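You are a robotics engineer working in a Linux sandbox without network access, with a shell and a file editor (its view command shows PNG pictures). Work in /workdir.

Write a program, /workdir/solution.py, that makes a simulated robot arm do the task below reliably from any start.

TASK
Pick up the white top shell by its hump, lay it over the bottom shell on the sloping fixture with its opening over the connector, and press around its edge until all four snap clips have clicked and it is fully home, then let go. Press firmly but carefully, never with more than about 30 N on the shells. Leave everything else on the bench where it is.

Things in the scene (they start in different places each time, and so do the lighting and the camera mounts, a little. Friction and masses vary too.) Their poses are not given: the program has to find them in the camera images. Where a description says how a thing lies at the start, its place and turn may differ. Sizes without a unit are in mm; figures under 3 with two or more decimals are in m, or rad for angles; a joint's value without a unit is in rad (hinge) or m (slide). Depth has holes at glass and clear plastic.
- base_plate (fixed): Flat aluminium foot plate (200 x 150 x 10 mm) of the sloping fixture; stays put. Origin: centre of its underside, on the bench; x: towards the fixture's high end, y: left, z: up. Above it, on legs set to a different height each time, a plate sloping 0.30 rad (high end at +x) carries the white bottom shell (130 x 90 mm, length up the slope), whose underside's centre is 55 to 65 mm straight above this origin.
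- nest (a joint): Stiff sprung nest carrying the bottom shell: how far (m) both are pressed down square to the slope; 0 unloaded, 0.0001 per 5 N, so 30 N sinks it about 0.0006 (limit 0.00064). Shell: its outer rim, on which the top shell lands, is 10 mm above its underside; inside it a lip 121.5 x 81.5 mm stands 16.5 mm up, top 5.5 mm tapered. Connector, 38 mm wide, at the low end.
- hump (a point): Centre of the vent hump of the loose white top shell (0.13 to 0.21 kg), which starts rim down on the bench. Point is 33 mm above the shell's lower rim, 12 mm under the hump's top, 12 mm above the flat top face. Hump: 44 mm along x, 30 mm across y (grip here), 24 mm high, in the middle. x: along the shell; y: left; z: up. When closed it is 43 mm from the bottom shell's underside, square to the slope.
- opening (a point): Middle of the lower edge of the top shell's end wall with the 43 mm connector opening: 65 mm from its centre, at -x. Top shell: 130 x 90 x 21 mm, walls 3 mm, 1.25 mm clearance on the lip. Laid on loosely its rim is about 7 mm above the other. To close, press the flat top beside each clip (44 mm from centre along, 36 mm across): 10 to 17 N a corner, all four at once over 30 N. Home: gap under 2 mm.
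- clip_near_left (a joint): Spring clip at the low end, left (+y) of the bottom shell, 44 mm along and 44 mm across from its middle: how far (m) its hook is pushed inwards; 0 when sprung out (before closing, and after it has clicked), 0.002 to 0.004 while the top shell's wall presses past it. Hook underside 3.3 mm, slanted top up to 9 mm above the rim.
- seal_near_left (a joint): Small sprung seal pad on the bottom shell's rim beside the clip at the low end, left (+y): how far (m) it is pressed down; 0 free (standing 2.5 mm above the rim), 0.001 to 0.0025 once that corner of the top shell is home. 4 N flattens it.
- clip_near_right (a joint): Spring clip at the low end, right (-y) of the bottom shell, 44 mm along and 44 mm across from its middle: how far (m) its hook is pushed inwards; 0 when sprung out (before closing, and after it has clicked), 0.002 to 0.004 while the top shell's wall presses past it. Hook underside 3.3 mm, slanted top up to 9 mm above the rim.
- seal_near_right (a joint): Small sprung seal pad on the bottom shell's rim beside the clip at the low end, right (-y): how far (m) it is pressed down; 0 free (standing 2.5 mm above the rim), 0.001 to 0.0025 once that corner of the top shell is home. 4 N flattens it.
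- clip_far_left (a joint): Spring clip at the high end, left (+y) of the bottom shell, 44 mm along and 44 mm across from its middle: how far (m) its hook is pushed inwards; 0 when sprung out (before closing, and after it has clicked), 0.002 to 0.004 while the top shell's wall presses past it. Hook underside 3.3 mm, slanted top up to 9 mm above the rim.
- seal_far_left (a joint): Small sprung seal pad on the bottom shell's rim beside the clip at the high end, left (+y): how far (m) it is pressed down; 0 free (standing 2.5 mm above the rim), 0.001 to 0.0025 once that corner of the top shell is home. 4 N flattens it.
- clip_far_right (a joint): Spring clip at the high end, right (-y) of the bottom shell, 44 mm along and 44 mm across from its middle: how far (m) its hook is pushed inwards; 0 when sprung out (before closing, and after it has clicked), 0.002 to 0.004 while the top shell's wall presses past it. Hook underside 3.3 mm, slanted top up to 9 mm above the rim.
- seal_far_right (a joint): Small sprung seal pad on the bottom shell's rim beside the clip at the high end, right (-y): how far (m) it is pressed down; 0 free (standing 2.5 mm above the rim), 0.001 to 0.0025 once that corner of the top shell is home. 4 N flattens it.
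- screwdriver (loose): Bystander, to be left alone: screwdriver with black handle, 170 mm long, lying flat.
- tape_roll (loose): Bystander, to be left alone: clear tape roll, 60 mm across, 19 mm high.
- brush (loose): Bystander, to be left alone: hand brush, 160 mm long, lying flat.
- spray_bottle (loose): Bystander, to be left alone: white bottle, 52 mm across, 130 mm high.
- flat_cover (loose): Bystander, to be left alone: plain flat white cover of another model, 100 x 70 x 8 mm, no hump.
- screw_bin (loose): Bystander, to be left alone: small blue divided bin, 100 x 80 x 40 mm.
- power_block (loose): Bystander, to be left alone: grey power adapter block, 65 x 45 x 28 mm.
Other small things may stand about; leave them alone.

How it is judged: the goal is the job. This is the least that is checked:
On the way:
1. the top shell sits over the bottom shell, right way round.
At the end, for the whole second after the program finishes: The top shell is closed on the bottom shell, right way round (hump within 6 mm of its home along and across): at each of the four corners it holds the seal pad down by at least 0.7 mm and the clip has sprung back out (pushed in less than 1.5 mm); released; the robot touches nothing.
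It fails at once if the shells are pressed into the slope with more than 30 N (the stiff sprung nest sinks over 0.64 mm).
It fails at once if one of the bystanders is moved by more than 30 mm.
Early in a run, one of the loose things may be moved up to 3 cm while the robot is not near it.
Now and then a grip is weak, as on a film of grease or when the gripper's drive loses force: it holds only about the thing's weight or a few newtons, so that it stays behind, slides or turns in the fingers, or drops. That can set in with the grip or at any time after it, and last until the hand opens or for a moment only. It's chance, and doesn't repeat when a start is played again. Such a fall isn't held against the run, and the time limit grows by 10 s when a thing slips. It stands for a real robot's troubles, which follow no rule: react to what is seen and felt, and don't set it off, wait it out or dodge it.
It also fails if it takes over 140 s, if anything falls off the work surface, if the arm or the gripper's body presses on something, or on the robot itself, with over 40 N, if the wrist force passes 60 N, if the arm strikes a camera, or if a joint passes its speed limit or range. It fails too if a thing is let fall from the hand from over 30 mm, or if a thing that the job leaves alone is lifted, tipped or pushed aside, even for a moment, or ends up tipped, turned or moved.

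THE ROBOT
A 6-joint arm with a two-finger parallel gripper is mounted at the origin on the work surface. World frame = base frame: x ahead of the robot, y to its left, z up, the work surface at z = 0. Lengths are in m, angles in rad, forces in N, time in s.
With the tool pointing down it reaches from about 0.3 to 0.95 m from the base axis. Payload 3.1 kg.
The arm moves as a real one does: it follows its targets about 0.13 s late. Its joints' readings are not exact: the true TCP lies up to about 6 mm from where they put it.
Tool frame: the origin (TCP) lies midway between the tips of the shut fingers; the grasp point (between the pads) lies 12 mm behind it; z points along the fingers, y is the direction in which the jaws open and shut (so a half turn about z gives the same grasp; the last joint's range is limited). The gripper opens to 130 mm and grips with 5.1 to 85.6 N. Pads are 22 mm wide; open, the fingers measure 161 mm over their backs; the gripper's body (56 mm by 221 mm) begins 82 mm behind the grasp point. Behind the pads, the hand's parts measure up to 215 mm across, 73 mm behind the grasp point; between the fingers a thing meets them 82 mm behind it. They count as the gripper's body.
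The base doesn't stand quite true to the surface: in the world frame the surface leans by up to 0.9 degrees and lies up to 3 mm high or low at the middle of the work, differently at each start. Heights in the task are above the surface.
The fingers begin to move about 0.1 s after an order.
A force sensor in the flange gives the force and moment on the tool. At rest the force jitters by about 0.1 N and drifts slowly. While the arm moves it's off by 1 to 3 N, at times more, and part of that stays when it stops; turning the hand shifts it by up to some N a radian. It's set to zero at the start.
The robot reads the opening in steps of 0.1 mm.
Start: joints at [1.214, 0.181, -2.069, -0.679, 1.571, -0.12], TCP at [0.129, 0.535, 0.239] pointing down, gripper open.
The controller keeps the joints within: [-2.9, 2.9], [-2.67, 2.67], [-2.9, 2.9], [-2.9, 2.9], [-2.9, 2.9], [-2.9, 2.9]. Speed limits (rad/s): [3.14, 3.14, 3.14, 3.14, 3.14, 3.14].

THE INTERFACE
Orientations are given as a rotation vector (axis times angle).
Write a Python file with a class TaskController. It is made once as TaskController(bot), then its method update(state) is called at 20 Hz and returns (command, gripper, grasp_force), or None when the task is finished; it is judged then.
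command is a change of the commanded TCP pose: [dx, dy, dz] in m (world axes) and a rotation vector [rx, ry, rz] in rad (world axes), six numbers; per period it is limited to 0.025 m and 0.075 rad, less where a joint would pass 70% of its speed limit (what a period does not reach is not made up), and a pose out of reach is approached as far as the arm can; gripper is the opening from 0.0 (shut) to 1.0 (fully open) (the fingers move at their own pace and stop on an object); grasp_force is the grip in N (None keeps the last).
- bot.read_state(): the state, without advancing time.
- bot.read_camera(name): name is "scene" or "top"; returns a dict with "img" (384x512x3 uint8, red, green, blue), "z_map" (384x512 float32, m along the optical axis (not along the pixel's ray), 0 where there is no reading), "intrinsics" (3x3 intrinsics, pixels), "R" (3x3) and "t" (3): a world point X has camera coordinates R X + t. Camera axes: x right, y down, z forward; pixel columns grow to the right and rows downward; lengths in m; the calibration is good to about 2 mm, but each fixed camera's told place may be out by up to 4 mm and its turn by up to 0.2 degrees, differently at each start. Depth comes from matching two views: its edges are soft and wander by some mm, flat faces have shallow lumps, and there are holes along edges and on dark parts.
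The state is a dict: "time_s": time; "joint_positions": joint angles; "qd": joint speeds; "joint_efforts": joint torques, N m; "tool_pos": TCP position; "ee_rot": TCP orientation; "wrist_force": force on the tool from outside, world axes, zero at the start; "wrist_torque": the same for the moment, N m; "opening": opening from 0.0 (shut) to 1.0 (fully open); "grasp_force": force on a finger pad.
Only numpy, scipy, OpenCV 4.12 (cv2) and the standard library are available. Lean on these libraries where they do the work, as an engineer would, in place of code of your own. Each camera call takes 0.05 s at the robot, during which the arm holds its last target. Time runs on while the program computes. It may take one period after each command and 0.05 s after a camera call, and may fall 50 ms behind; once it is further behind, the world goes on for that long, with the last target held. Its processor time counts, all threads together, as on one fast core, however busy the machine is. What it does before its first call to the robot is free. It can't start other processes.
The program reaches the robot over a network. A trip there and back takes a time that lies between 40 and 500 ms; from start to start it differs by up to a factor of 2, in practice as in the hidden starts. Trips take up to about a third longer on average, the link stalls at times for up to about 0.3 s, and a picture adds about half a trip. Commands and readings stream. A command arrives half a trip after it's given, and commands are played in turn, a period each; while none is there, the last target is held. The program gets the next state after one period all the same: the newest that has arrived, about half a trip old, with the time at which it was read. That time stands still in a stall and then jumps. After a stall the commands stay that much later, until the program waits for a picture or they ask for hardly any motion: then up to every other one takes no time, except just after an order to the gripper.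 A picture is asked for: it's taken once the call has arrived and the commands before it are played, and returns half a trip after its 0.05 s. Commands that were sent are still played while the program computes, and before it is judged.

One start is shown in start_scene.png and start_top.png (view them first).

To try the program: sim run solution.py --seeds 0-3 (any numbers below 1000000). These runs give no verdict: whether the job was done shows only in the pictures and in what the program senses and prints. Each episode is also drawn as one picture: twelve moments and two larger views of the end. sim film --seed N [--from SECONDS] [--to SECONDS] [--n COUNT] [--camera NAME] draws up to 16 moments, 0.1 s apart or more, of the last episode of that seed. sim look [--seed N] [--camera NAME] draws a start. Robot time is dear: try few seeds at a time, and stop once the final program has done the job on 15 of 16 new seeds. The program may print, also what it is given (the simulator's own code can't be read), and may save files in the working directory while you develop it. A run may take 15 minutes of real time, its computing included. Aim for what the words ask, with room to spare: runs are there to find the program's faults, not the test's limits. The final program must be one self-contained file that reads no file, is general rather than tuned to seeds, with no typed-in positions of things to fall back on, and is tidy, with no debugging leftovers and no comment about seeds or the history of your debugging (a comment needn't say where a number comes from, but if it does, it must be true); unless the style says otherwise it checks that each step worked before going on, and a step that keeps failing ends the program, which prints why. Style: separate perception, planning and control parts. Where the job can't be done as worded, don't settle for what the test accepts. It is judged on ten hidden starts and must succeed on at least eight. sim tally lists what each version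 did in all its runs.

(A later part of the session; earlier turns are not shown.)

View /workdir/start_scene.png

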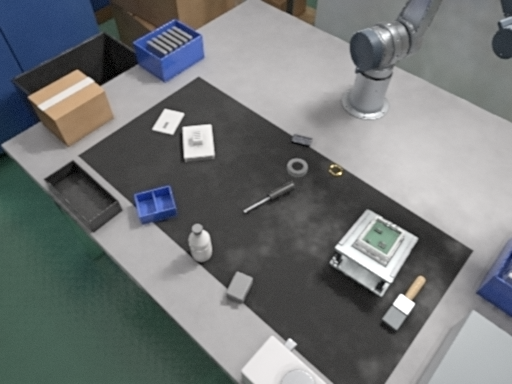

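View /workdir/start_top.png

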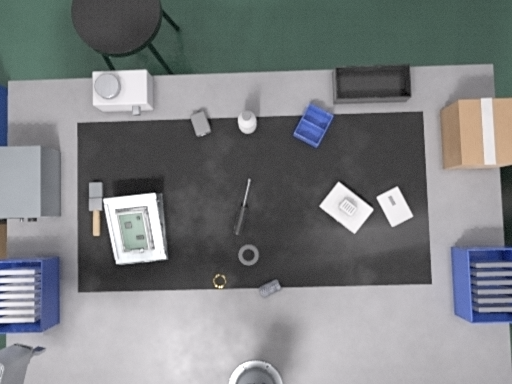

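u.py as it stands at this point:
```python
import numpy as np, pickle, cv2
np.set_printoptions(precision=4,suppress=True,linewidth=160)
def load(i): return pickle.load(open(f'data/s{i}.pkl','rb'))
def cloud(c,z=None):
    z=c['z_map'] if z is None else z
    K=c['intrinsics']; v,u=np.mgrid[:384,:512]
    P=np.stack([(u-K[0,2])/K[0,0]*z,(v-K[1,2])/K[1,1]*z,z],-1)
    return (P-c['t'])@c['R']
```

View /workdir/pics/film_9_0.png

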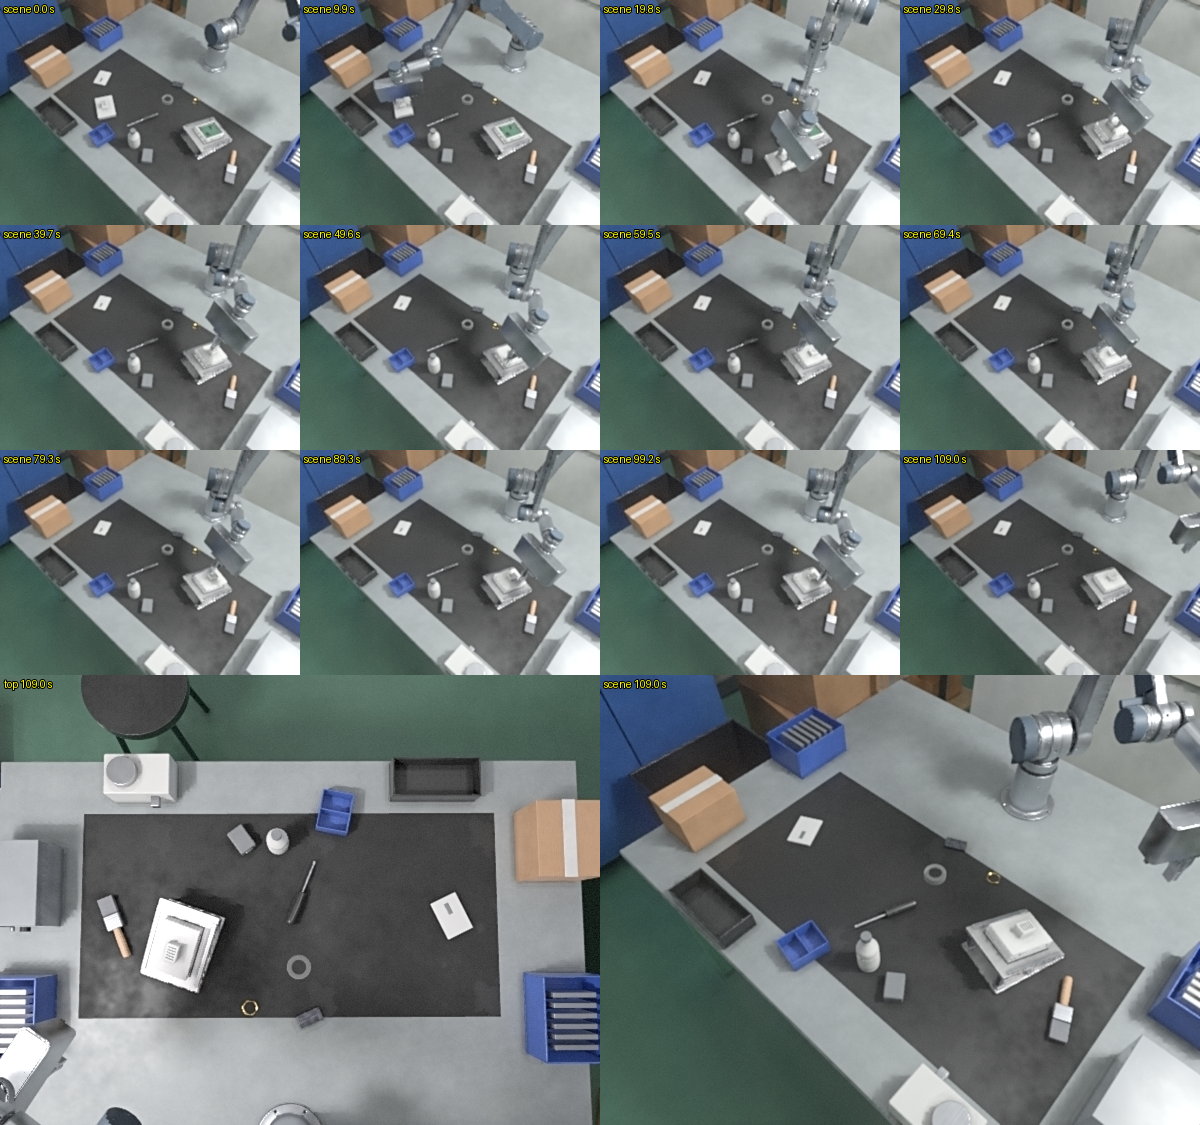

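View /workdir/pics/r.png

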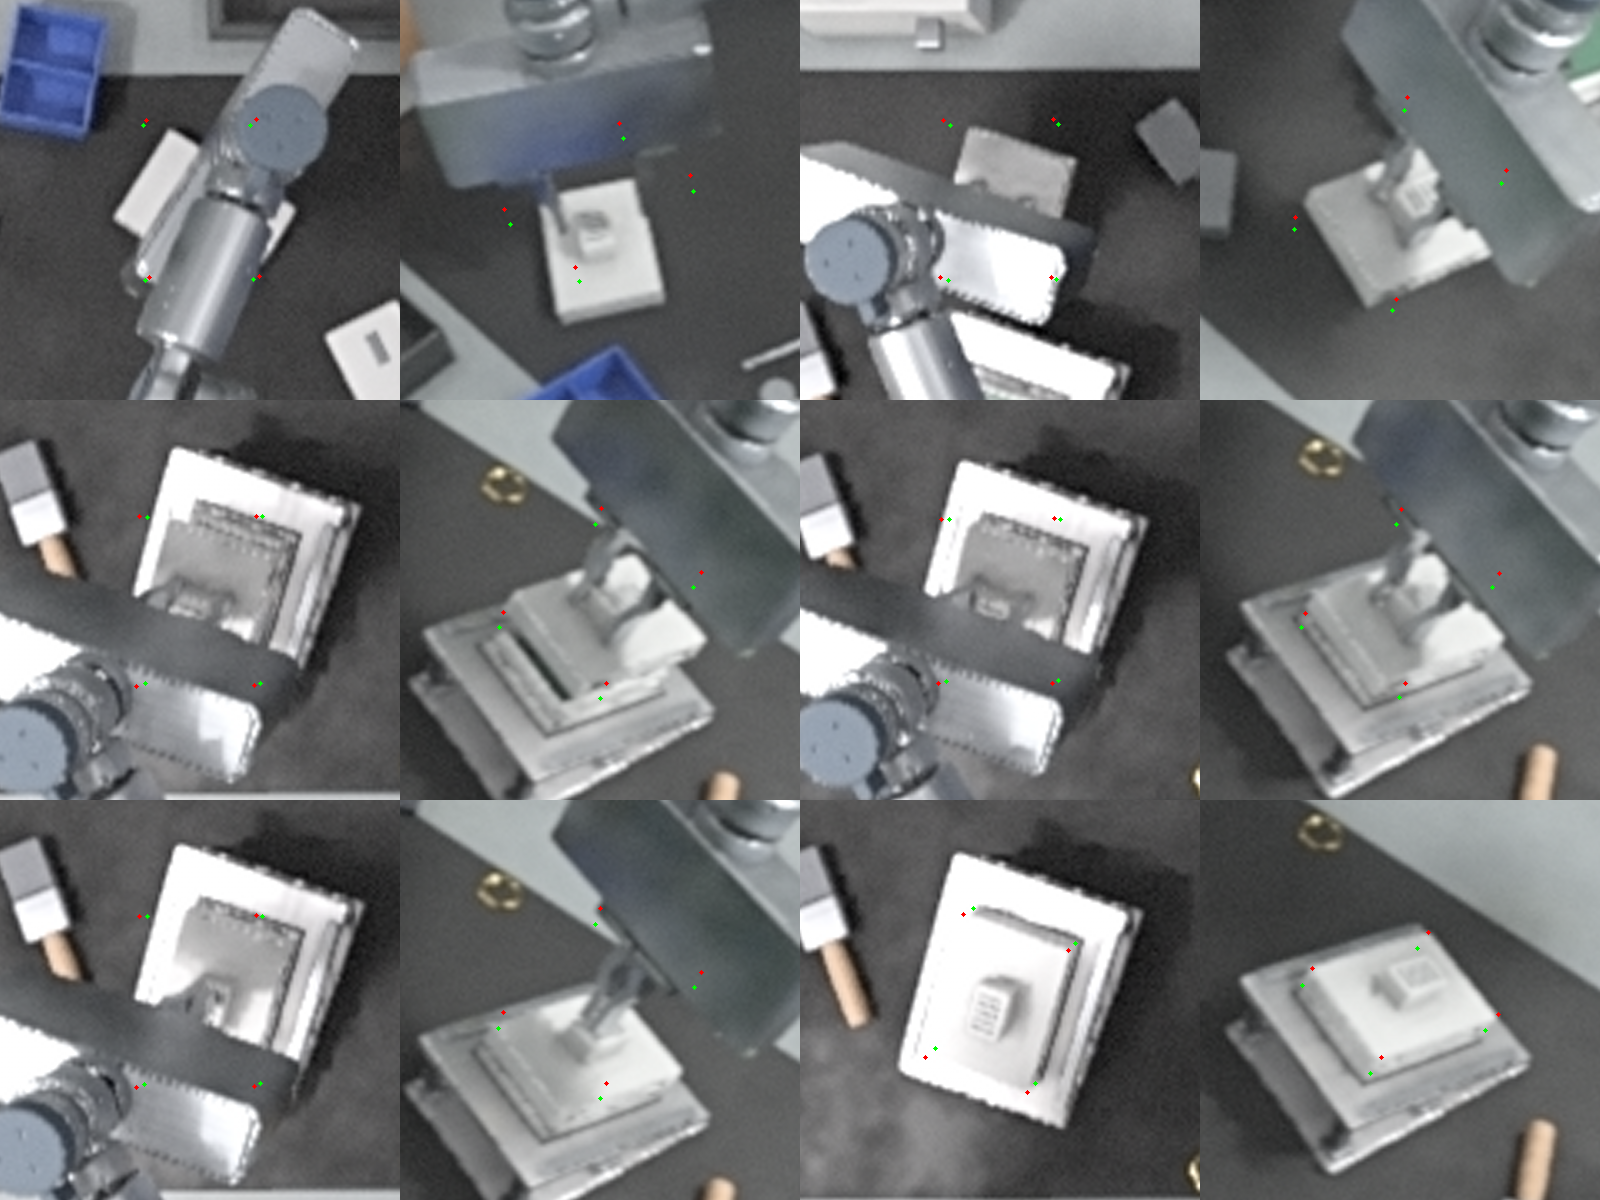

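```bash
cd /workdir; cat p1.py p2.py > p12.py; cat > t4.py <<'E'
from u import *; from p12 import *
log,pics=pickle.load(open('data/e_21492.pkl','rb'))
fr=pics['0']; B=[find_bench(View([f],np.eye(4))) for f in fr[:2]]; V=[View([f],b) for f,b in zip(fr,B)]
f=fit_fixture(V[0],spot_fixture(V[0])); g=fit_fixture(V[1],f); B[1]=B[1]@shift(*(g-f)[:3,3])
print(log[0][1]['tool_pos'],fr[2]['tool_pos'],log[3][1]['tool_pos'])
for n in pics:
    st=pics[n][2]; H=inverse(B[0])@shift(*st['tool_pos'])@turn(*st['ee_rot']); print(n,wrist_angle(H),st['joint_positions'])
    if n in('view','above','hover'):
      for x,b in zip(pics[n],B):
        L=apply(inverse(H),View([x],b).points.reshape(-1,3))*1e3
        print([(z,np.median(L[k,0]).round(1).item(),int(k.sum())) for z in range(-190,-80,10) if (k:=(abs(L[:,2]-z)<5)&(abs(L[:,1])<90)&(L[:,0]>5)&(L[:,0]<50)).any()])
V=[View([x],b) for x,b in zip(pics['end'],B)]
print(inverse(f)@fit_shell(V,f@shift(z=.011)))
for n in ('released','end'):
  for v in [View([x],b) for x,b in zip(pics[n],B)]:
    L=points_near(v,f,.11)[0]*1e3
    print(n,[np.median(L[(abs(L[:,0]-a*43)<13)&(abs(L[:,1]-b*24)<13),2]).round(1).item()-31 for a in(1,-1) for b in (1,-1)])
E
python3 t4.py 2>/dev/null
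```

```text
[0.1277 0.5324 0.2339] [0.1278 0.5324 0.2339] [0.1278 0.5324 0.2339]
0 -0.11833337771249042 [ 1.2139  0.1848 -2.0734 -0.6769  1.5722 -0.1201]
hover -1.4135007392687498 [-0.4244  0.7101 -1.7396 -0.8796  1.5894 -1.4207]
[(-190, 22.9, 256), (-180, 28.6, 32), (-170, 29.6, 15), (-160, 29.2, 12), (-150, 29.1, 8), (-140, 29.2, 7), (-130, 28.9, 8), (-120, 28.7, 4), (-110, 27.7, 2), (-100, 28.2, 6), (-90, 27.4, 2)]
[(-190, 24.8, 595), (-180, 33.4, 211), (-170, 33.2, 211), (-160, 32.8, 192), (-150, 32.7, 194), (-140, 32.2, 181), (-130, 31.6, 178), (-120, 30.9, 177), (-110, 30.4, 163), (-100, 28.3, 91), (-90, 24.2, 47)]
view 0.6120499691303549 [ 0.3352  0.758  -1.9013 -1.3357  1.3855  0.6519]
[(-190, 20.1, 601), (-180, 29.7, 96), (-170, 29.5, 74), (-160, 29.3, 65), (-150, 28.9, 72), (-140, 28.4, 67), (-130, 27.8, 57), (-120, 27.0, 40), (-110, 25.9, 40), (-100, 25.0, 22), (-90, 22.4, 14)]
[(-190, 22.2, 726), (-180, 29.7, 263), (-170, 29.5, 246), (-160, 29.5, 235), (-150, 29.0, 247), (-140, 28.8, 217), (-130, 28.7, 225), (-120, 28.3, 226), (-110, 28.0, 228), (-100, 27.3, 131), (-90, 23.9, 69)]
above 0.7381580431715884 [ 0.4989  0.4528 -2.4059 -1.502   1.348   0.8145]
[(-190, 20.9, 737), (-180, 28.4, 174), (-170, 28.0, 160), (-160, 27.6, 149), (-150, 27.1, 150), (-140, 26.7, 139), (-130, 26.7, 154), (-120, 26.5, 152), (-110, 26.2, 109), (-100, 24.5, 64), (-90, 21.5, 27)]
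[(-190, 24.9, 637), (-180, 30.6, 290), (-170, 30.1, 276), (-160, 30.0, 285), (-150, 29.9, 268), (-140, 29.2, 254), (-130, 29.3, 257), (-120, 28.8, 253), (-110, 28.1, 242), (-100, 26.6, 143), (-90, 22.2, 83)]
laid 0.7269735320182544 [ 0.486   0.5542 -2.4101 -1.6146  1.3508  0.8004]
released 0.7408864894480587 [ 0.5021  0.4303 -2.4037 -1.4766  1.3475  0.8176]
end -0.06441800692058175 [ 0.9316  0.0771 -2.1321 -0.6567  1.5742 -0.0684]
[[ 0.9993  0.0158 -0.0344 -0.0046]
 [-0.0132  0.9973  0.0727 -0.0001]
 [ 0.0355 -0.0722  0.9968  0.0102]
 [ 0.      0.      0.      1.    ]]
released [6.5, 5.600000000000001, nan, nan]
released [5.899999999999999, 7.700000000000003, 6.0, nan]
end [-0.8000000000000007, 1.1000000000000014, -0.3000000000000007, 1.1000000000000014]
end [0.6000000000000014, 2.700000000000003, -0.10000000000000142, 5.0]
```

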